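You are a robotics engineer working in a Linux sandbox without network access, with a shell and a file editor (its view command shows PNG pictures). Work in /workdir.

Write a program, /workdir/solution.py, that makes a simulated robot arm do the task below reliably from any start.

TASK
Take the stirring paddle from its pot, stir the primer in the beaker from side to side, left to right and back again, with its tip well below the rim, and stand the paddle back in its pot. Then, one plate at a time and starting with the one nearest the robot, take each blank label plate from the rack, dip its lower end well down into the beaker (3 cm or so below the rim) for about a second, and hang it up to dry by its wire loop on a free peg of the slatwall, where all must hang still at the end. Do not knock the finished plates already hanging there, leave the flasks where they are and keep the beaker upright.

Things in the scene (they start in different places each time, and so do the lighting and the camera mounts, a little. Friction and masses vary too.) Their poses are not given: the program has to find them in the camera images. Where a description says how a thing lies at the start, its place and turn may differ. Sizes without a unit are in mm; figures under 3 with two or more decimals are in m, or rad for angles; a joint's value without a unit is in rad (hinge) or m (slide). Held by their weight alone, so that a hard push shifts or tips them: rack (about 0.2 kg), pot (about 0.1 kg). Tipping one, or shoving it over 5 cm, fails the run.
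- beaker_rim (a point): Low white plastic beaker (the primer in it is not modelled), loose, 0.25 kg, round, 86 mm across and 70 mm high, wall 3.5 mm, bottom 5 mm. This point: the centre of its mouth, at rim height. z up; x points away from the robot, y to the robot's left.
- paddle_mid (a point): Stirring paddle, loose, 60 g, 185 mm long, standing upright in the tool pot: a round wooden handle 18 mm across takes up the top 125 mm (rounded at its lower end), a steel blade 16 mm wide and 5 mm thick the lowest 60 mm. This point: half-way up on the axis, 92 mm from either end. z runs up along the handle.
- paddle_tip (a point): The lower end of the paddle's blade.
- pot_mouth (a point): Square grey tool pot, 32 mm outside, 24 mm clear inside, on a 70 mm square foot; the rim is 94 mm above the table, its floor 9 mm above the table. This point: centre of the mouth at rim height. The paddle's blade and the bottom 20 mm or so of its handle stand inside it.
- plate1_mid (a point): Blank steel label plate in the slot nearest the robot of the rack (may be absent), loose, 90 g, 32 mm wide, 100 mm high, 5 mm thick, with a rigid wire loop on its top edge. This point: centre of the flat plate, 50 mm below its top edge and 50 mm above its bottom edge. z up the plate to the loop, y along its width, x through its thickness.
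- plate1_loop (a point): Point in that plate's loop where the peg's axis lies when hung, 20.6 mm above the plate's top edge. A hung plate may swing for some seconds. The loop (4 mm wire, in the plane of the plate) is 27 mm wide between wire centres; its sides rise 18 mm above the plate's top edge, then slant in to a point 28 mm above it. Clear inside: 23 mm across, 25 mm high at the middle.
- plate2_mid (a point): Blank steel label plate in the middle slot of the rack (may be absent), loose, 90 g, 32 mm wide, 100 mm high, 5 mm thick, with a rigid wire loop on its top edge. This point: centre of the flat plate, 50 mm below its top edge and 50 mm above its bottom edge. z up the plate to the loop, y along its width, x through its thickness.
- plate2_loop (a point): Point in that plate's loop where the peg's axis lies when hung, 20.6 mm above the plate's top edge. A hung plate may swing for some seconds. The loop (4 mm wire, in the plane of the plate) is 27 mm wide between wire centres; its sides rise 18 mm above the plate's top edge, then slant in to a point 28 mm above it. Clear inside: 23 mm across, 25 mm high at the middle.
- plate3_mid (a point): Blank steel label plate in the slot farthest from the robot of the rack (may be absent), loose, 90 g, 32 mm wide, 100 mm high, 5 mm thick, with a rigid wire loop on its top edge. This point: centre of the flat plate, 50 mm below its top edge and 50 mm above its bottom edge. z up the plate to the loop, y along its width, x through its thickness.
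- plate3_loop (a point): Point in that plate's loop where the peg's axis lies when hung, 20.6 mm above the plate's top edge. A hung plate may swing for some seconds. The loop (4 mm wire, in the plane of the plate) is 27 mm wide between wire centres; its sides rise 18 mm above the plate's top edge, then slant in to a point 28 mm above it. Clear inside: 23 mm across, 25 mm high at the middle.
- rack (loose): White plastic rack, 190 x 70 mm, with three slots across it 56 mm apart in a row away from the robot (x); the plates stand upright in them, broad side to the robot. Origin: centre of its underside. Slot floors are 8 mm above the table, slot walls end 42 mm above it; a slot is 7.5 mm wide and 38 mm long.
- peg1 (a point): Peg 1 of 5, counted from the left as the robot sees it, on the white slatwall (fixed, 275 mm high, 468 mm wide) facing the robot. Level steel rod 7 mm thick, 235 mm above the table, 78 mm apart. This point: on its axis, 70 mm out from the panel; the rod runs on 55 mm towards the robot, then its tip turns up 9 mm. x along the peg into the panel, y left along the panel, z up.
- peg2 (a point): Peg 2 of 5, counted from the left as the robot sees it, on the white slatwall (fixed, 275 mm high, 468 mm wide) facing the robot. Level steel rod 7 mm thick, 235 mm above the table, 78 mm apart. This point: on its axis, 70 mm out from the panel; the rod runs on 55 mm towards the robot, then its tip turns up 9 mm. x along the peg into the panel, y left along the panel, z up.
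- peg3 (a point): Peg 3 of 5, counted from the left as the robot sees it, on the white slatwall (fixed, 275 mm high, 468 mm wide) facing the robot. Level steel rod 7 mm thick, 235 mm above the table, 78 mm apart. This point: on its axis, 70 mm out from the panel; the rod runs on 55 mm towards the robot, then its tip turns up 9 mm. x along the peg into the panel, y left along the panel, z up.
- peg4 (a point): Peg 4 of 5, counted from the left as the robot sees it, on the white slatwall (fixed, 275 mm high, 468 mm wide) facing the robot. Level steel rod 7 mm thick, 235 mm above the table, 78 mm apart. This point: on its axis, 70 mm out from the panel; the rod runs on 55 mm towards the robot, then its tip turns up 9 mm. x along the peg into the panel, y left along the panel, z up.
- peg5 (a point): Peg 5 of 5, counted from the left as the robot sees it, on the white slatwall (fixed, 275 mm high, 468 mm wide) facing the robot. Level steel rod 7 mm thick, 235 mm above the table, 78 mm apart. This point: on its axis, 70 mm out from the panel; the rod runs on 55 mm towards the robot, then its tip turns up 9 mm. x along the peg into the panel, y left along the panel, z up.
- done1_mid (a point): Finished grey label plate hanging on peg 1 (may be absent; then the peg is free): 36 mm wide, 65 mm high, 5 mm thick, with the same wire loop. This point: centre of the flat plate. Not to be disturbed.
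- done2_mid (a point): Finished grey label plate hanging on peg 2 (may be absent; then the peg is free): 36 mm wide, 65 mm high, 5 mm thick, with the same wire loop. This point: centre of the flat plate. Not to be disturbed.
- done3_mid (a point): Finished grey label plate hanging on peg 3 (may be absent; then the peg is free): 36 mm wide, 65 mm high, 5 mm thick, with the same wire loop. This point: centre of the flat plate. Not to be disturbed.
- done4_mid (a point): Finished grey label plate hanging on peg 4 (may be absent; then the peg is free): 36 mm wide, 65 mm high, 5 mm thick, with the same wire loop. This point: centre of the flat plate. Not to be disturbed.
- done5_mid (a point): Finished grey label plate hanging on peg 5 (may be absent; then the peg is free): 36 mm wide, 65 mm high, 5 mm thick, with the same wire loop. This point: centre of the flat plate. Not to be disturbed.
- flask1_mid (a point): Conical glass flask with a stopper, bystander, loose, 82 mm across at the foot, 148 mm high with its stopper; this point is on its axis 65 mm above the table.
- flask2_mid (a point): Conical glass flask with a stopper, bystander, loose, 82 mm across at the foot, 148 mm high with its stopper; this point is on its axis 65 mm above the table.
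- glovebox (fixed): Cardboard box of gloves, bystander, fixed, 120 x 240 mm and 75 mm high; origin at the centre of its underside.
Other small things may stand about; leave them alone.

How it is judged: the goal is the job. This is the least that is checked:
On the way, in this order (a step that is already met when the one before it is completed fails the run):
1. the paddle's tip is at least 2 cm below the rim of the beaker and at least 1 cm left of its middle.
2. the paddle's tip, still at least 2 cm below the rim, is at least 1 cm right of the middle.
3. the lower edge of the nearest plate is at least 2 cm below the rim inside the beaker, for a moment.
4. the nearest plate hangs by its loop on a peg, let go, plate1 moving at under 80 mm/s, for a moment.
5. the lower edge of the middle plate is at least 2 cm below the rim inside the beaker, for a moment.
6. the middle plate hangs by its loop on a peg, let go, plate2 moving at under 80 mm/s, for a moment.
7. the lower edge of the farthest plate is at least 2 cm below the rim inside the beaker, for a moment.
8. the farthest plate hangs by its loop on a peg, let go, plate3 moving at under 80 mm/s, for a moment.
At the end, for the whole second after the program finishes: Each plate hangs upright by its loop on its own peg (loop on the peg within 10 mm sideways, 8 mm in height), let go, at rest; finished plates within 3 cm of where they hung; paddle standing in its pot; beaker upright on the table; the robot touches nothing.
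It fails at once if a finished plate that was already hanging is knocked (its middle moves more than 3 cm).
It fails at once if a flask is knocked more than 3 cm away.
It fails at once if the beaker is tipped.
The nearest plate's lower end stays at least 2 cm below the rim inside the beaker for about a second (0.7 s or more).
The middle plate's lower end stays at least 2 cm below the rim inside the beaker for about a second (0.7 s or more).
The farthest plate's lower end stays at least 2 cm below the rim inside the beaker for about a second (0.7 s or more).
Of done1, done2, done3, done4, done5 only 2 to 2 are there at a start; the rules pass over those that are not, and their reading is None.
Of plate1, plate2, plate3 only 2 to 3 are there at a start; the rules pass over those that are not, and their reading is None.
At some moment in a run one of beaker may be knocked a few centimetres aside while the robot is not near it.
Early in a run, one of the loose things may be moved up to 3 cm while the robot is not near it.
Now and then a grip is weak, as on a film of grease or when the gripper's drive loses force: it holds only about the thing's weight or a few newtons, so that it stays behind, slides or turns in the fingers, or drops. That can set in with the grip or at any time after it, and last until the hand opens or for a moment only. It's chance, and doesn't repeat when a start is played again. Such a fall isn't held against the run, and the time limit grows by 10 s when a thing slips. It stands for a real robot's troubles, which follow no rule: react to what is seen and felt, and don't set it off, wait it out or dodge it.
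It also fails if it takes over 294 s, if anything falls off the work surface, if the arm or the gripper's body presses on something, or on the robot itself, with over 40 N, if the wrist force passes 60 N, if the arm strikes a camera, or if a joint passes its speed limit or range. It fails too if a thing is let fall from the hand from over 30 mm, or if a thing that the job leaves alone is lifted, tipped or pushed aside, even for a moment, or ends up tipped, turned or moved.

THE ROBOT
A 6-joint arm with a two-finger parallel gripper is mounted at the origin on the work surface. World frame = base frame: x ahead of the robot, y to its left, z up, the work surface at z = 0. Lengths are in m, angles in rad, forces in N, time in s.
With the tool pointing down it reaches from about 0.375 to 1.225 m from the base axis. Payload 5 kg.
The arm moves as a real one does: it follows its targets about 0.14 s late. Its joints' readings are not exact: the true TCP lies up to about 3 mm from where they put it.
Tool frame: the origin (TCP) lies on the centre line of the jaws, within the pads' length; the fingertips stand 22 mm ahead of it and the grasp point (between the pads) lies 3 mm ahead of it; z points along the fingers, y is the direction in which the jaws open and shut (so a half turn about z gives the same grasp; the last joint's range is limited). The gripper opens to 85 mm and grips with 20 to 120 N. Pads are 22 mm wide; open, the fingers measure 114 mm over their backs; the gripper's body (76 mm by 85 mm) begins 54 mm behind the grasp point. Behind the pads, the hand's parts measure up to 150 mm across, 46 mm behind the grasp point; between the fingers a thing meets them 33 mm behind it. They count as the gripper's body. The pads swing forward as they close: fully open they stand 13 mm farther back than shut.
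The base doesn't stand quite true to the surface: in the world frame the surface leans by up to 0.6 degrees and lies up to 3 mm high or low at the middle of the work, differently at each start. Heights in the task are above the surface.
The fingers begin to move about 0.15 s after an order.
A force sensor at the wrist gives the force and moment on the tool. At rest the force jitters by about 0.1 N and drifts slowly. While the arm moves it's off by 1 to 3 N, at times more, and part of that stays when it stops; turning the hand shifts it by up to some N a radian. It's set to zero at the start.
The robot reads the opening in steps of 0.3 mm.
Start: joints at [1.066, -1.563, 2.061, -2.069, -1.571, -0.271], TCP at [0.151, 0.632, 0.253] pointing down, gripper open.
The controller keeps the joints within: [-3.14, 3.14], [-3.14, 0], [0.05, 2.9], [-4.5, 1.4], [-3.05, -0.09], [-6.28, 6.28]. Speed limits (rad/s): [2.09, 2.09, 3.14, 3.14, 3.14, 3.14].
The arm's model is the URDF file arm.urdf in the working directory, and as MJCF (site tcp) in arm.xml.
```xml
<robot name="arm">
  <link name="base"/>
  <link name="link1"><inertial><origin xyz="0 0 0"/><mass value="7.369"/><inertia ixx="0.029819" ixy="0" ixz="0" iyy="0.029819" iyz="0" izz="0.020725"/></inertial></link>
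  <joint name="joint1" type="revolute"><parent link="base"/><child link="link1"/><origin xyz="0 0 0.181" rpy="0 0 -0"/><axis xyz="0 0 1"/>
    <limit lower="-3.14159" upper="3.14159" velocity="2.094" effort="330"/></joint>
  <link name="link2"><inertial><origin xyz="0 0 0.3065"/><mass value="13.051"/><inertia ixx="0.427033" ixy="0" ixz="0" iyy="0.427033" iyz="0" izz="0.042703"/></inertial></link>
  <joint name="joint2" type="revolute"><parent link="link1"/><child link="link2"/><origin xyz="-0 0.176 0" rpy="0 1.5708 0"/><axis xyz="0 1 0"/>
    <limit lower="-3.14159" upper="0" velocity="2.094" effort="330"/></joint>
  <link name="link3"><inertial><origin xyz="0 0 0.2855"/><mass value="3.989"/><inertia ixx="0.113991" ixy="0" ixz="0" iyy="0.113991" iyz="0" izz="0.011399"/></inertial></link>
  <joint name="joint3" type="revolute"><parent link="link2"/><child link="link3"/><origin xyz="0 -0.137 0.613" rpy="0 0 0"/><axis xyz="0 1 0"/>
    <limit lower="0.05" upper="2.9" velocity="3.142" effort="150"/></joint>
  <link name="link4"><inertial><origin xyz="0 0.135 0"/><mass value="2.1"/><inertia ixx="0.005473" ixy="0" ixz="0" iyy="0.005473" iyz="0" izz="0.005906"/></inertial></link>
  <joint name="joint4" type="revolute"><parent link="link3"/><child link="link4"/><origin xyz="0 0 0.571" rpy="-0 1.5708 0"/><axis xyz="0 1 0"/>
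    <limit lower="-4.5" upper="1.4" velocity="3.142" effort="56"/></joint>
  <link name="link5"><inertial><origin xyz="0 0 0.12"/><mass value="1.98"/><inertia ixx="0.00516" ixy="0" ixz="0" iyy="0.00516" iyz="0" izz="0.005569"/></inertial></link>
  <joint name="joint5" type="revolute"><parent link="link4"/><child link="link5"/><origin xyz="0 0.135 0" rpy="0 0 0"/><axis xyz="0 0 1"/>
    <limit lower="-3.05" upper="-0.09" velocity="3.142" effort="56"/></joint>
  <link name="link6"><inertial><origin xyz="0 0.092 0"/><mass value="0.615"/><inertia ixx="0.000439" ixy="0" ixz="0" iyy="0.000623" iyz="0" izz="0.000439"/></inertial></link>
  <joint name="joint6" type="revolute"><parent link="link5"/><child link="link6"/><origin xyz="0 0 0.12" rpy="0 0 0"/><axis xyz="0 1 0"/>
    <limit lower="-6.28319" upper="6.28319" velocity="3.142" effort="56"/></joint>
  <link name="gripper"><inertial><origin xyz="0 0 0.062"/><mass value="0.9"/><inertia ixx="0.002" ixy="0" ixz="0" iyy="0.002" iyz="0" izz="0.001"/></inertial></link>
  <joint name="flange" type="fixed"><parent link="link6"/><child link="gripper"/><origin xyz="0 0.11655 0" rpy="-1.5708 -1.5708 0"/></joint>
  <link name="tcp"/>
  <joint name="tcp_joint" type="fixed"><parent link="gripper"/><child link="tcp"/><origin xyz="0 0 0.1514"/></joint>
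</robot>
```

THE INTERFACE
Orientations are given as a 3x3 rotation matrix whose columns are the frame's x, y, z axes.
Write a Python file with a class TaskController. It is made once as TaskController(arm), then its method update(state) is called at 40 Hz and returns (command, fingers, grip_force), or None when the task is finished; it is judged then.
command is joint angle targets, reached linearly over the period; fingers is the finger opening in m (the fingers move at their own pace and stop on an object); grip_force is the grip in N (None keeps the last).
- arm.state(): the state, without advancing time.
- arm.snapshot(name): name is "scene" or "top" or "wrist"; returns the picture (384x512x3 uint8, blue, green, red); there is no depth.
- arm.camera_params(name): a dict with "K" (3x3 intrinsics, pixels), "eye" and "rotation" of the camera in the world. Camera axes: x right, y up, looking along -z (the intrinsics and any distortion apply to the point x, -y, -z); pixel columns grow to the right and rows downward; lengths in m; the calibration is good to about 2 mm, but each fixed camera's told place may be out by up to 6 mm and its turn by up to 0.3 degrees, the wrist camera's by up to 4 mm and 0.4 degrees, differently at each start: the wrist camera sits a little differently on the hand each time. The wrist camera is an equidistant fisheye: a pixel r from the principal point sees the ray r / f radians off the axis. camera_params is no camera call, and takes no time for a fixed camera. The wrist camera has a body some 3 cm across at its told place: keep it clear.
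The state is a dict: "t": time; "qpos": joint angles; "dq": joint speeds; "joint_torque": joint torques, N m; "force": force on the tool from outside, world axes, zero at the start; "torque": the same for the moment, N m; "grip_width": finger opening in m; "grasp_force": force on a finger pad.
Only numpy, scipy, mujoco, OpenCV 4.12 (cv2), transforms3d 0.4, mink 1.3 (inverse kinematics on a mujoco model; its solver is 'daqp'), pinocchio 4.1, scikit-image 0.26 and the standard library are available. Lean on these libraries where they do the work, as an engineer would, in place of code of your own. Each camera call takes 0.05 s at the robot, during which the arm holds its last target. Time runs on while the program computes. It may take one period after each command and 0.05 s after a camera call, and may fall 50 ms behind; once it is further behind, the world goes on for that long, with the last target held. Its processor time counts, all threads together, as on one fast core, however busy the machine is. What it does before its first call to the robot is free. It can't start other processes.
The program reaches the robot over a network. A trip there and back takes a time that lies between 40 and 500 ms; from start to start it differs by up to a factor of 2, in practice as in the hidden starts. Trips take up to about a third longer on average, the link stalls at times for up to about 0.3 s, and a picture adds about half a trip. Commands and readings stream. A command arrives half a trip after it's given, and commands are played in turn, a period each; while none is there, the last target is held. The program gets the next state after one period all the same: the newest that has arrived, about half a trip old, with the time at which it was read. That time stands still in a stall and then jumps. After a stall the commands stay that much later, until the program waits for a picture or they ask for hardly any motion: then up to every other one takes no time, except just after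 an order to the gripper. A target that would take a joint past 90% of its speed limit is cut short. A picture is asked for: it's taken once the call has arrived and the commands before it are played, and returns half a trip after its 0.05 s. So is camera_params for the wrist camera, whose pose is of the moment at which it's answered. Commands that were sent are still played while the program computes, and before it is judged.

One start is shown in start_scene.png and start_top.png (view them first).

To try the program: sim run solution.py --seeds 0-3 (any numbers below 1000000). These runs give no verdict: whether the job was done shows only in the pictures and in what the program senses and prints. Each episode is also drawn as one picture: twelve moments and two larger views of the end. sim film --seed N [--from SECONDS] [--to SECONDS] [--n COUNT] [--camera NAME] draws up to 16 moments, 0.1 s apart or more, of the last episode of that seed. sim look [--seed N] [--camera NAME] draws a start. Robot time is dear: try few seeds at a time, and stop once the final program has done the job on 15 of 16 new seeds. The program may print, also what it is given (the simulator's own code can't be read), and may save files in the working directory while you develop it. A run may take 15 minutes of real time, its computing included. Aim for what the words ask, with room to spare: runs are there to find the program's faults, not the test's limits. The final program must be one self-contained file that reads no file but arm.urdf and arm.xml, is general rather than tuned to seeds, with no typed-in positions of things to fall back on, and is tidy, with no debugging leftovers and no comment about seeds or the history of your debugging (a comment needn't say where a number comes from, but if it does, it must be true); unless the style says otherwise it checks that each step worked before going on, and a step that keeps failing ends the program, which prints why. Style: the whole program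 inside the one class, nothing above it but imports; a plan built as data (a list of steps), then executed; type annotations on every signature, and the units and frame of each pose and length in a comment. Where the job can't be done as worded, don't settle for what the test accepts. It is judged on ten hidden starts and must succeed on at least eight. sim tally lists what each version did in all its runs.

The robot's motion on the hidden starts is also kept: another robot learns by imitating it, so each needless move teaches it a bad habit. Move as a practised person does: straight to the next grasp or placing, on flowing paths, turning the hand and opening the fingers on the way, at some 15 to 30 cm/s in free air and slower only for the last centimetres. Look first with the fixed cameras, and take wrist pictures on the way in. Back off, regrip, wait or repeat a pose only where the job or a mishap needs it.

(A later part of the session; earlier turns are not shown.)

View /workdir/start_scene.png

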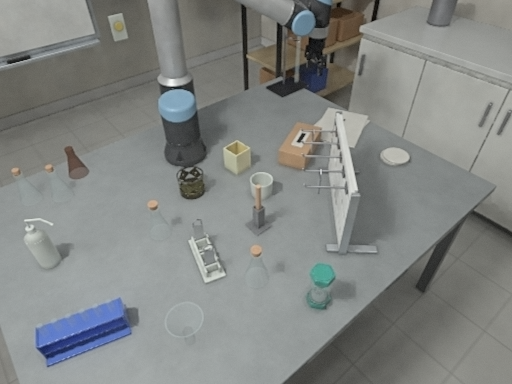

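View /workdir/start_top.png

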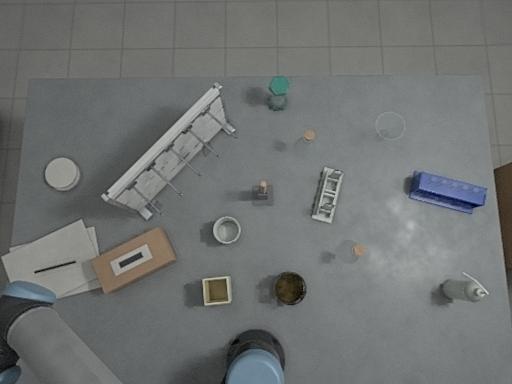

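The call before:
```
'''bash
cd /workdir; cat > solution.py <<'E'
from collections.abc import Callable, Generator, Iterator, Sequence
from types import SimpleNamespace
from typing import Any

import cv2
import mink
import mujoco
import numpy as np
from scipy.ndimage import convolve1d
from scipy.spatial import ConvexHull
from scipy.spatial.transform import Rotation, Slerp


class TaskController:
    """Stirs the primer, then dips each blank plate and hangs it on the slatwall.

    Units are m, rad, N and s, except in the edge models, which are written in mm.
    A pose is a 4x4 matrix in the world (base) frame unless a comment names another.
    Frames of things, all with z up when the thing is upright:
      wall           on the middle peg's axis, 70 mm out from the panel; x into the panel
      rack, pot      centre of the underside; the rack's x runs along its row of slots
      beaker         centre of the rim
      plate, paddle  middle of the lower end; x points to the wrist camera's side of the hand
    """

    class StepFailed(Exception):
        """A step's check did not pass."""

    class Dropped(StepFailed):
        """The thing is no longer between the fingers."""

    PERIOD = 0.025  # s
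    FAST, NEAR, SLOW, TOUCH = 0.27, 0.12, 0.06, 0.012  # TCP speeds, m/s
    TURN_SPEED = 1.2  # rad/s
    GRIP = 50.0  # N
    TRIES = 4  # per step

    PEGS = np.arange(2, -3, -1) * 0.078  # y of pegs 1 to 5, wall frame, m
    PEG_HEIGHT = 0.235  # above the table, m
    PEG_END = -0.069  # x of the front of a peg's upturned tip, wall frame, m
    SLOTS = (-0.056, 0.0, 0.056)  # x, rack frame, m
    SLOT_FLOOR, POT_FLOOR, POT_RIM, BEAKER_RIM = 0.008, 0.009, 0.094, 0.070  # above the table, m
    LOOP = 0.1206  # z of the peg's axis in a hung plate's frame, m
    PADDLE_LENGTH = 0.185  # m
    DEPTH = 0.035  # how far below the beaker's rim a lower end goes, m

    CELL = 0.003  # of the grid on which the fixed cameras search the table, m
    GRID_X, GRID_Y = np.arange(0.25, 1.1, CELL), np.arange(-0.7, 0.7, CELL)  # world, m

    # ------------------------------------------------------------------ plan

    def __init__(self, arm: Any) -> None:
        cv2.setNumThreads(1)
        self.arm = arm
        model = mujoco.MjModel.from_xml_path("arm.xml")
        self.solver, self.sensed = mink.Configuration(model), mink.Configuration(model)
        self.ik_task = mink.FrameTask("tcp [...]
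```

```text
0 [0.604 0.194] 0.86 [0.301 0.323] [0.361 0.305] [ 0.616 -0.016] inwall [-0.151 -0.146] [ 0.679 -0.136  0.388 -0.274] [0.132 0.121 0.194] g -0.03 0.0 0.59
1 [0.622 0.203] 0.63 [ 0.58  -0.229] [ 0.469 -0.025] [ 0.577 -0.034] inwall [-0.177 -0.164] [ 0.358 -0.301  0.709 -0.145] [ 0.398 -0.071  0.24 ] g -0.06 0.0 0.41
2 [0.592 0.158] 0.63 [ 0.541 -0.298] [0.445 0.047] [ 0.622 -0.178] inwall [-0.175 -0.288] [ 0.418 -0.385  0.787 -0.256] [0.213 0.212 0.414] g -0.28 0.0 0.57
3 [0.586 0.221] 0.77 [ 0.514 -0.181] [0.421 0.134] [0.538 0.008] inwall [-0.183 -0.12 ] [ 0.697 -0.097  0.376 -0.313] [0.006 0.309 0.086] g 0.01 0.0 0.62
4 [0.607 0.191] 0.63 [ 0.547 -0.259] [0.436 0.089] [ 0.592 -0.013] inwall [-0.133 -0.155] [ 0.718 -0.151  0.31  -0.331] [0.447 0.187 0.117] g 0.38 0.0 0.53
5 [0.628 0.122] 0.72 [ 0.466 -0.343] [ 0.409 -0.07 ] [ 0.616 -0.148] inwall [-0.188 -0.194] [ 0.727 -0.184  0.301 -0.445] [-0.01   0.196  0.372] g -0.24 0.0 0.47
6 [0.619 0.167] 0.68 [ 0.517 -0.22 ] [0.424 0.017] [ 0.589 -0.055] inwall [-0.163 -0.154] [ 0.73  -0.118  0.385 -0.334] [0.336 0.363 0.272] g -0.09 0.0 0.51
7 [0.634 0.212] 0.72 [ 0.529 -0.181] [0.463 0.155] [ 0.625 -0.049] inwall [-0.18  -0.189] [ 0.394 -0.286  0.712 -0.136] [-0.024  0.168  0.378] g -0.08 0.0 0.57
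8 [0.622 0.119] 0.81 [ 0.553 -0.238] [0.454 0.062] [ 0.625 -0.016] inwall [-0.096 -0.095] [ 0.688 -0.13   0.385 -0.331] [0.196 0.112 0.242] g 0.77 0.3 0.55
9 [0.571 0.242] 0.81 [ 0.532 -0.346] [0.421 0.122] [ 0.568 -0.079] inwall [-0.236 -0.218] [ 0.25  -0.43   0.736 -0.148] [0.41  0.342 0.332] g -0.14 0.0 0.55
10 [0.622 0.11 ] 0.68 [ 0.484 -0.334] [0.451 0.047] [ 0.595 -0.07 ] inwall [-0.134 -0.123] [ 0.415 -0.445  0.733 -0.127] [-0.014  0.324  0.322] g 0.68 0.0 0.51
11 [0.592 0.263] 0.63 [ 0.52  -0.244] [0.427 0.038] [ 0.616 -0.034] inwall [-0.157 -0.253] [ 0.709 -0.121  0.361 -0.307] [0.417 0.204 0.268] g -0.06 0.0 0.54
12 [0.631 0.233] 0.68 [ 0.529 -0.172] [0.421 0.152] [ 0.502 -0.031] inwall [-0.266 -0.124] [ 0.343 -0.295  0.721 -0.082] [0.304 0.209 0.081] g -0.06 0.0 0.52
13 [0.607 0.134] 0.68 [ 0.553 -0.292] [0.469 0.017] [ 0.595 -0.136] inwall [-0.179 -0.202] [ 0.793 -0.181  0.361 -0.265] [0.268 0.218 0.225] g -0.22 0.0 0.5
14 [0.637 0.086] 0.86 [ 0.553 -0.382] [ 0.427 -0.031] [ 0.592 -0.172] inwall [-0.225 -0.134] [ 0.811 -0.244  0.376 -0.439] [0.234 0.347 0.259] g -0.28 0.0 0.54
15 [0.577 0.197] 0.63 [ 0.547 -0.376] [0.445 0.101] [ 0.529 -0.136] inwall [-0.236 -0.24 ] [ 0.727 -0.163  0.37  -0.301] [0.196 0.081 0.196] g -0.25 0.0 0.53
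16 [0.625 0.101] 0.72 [ 0.529 -0.37 ] [ 0.484 -0.025] [ 0.538 -0.19 ] inwall [-0.258 -0.16 ] [ 0.676 -0.142  0.343 -0.334] [0.419 0.162 0.174] g -0.34 0.0 0.52
17 [0.607 0.236] 0.72 [ 0.55  -0.271] [ 0.424 -0.022] [ 0.535 -0.067] inwall [-0.255 -0.179] [ 0.658 -0.115  0.34  -0.325] [0.47  0.388 0.288] g -0.12 0.0 0.52
18 [0.604 0.26 ] 0.68 [ 0.538 -0.19 ] [0.469 0.005] [ 0.592 -0.031] inwall [-0.192 -0.219] [ 0.724 -0.124  0.379 -0.289] [0.405 0.347 0.42 ] g -0.05 0.0 0.54
19 [0.589 0.236] 0.63 [ 0.496 -0.283] [0.448 0.017] [ 0.484 -0.154] inwall [-0.316 -0.252] [ 0.4   -0.478  0.826 -0.217] [0.292 0.334 0.317] g -0.31 0.0 0.52
20 [0.616 0.263] 0.77 [ 0.559 -0.34 ] [0.508 0.05 ] [ 0.571 -0.061] inwall [-0.258 -0.201] [ 0.673 -0.115] [-0.026  0.248  0.201] g -0.11 0.0 0.57
21 [0.619 0.179] 0.68 [ 0.589 -0.292] [0.442 0.02 ] [ 0.616 -0.043] inwall [-0.142 -0.171] [ 0.4   -0.352  0.706 -0.1  ] [0.465 0.352 0.356] g 0.33 0.0 0.56
22 [0.571 0.23 ] 0.81 [ 0.544 -0.304] [0.418 0.08 ] [ 0.553 -0.013] inwall [-0.189 -0.154] [ 0.679 -0.13   0.328 -0.295] [0.28  0.146 0.111] g -0.02 0.0 0.52
23 [0.631 0.113] 0.68 [ 0.592 -0.313] [ 0.481 -0.031] [ 0.655 -0.094] inwall [-0.111 -0.176] [ 0.754 -0.163  0.403 -0.379] [0.415 0.247 0.324] g 0.86 0.3 0.53
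```

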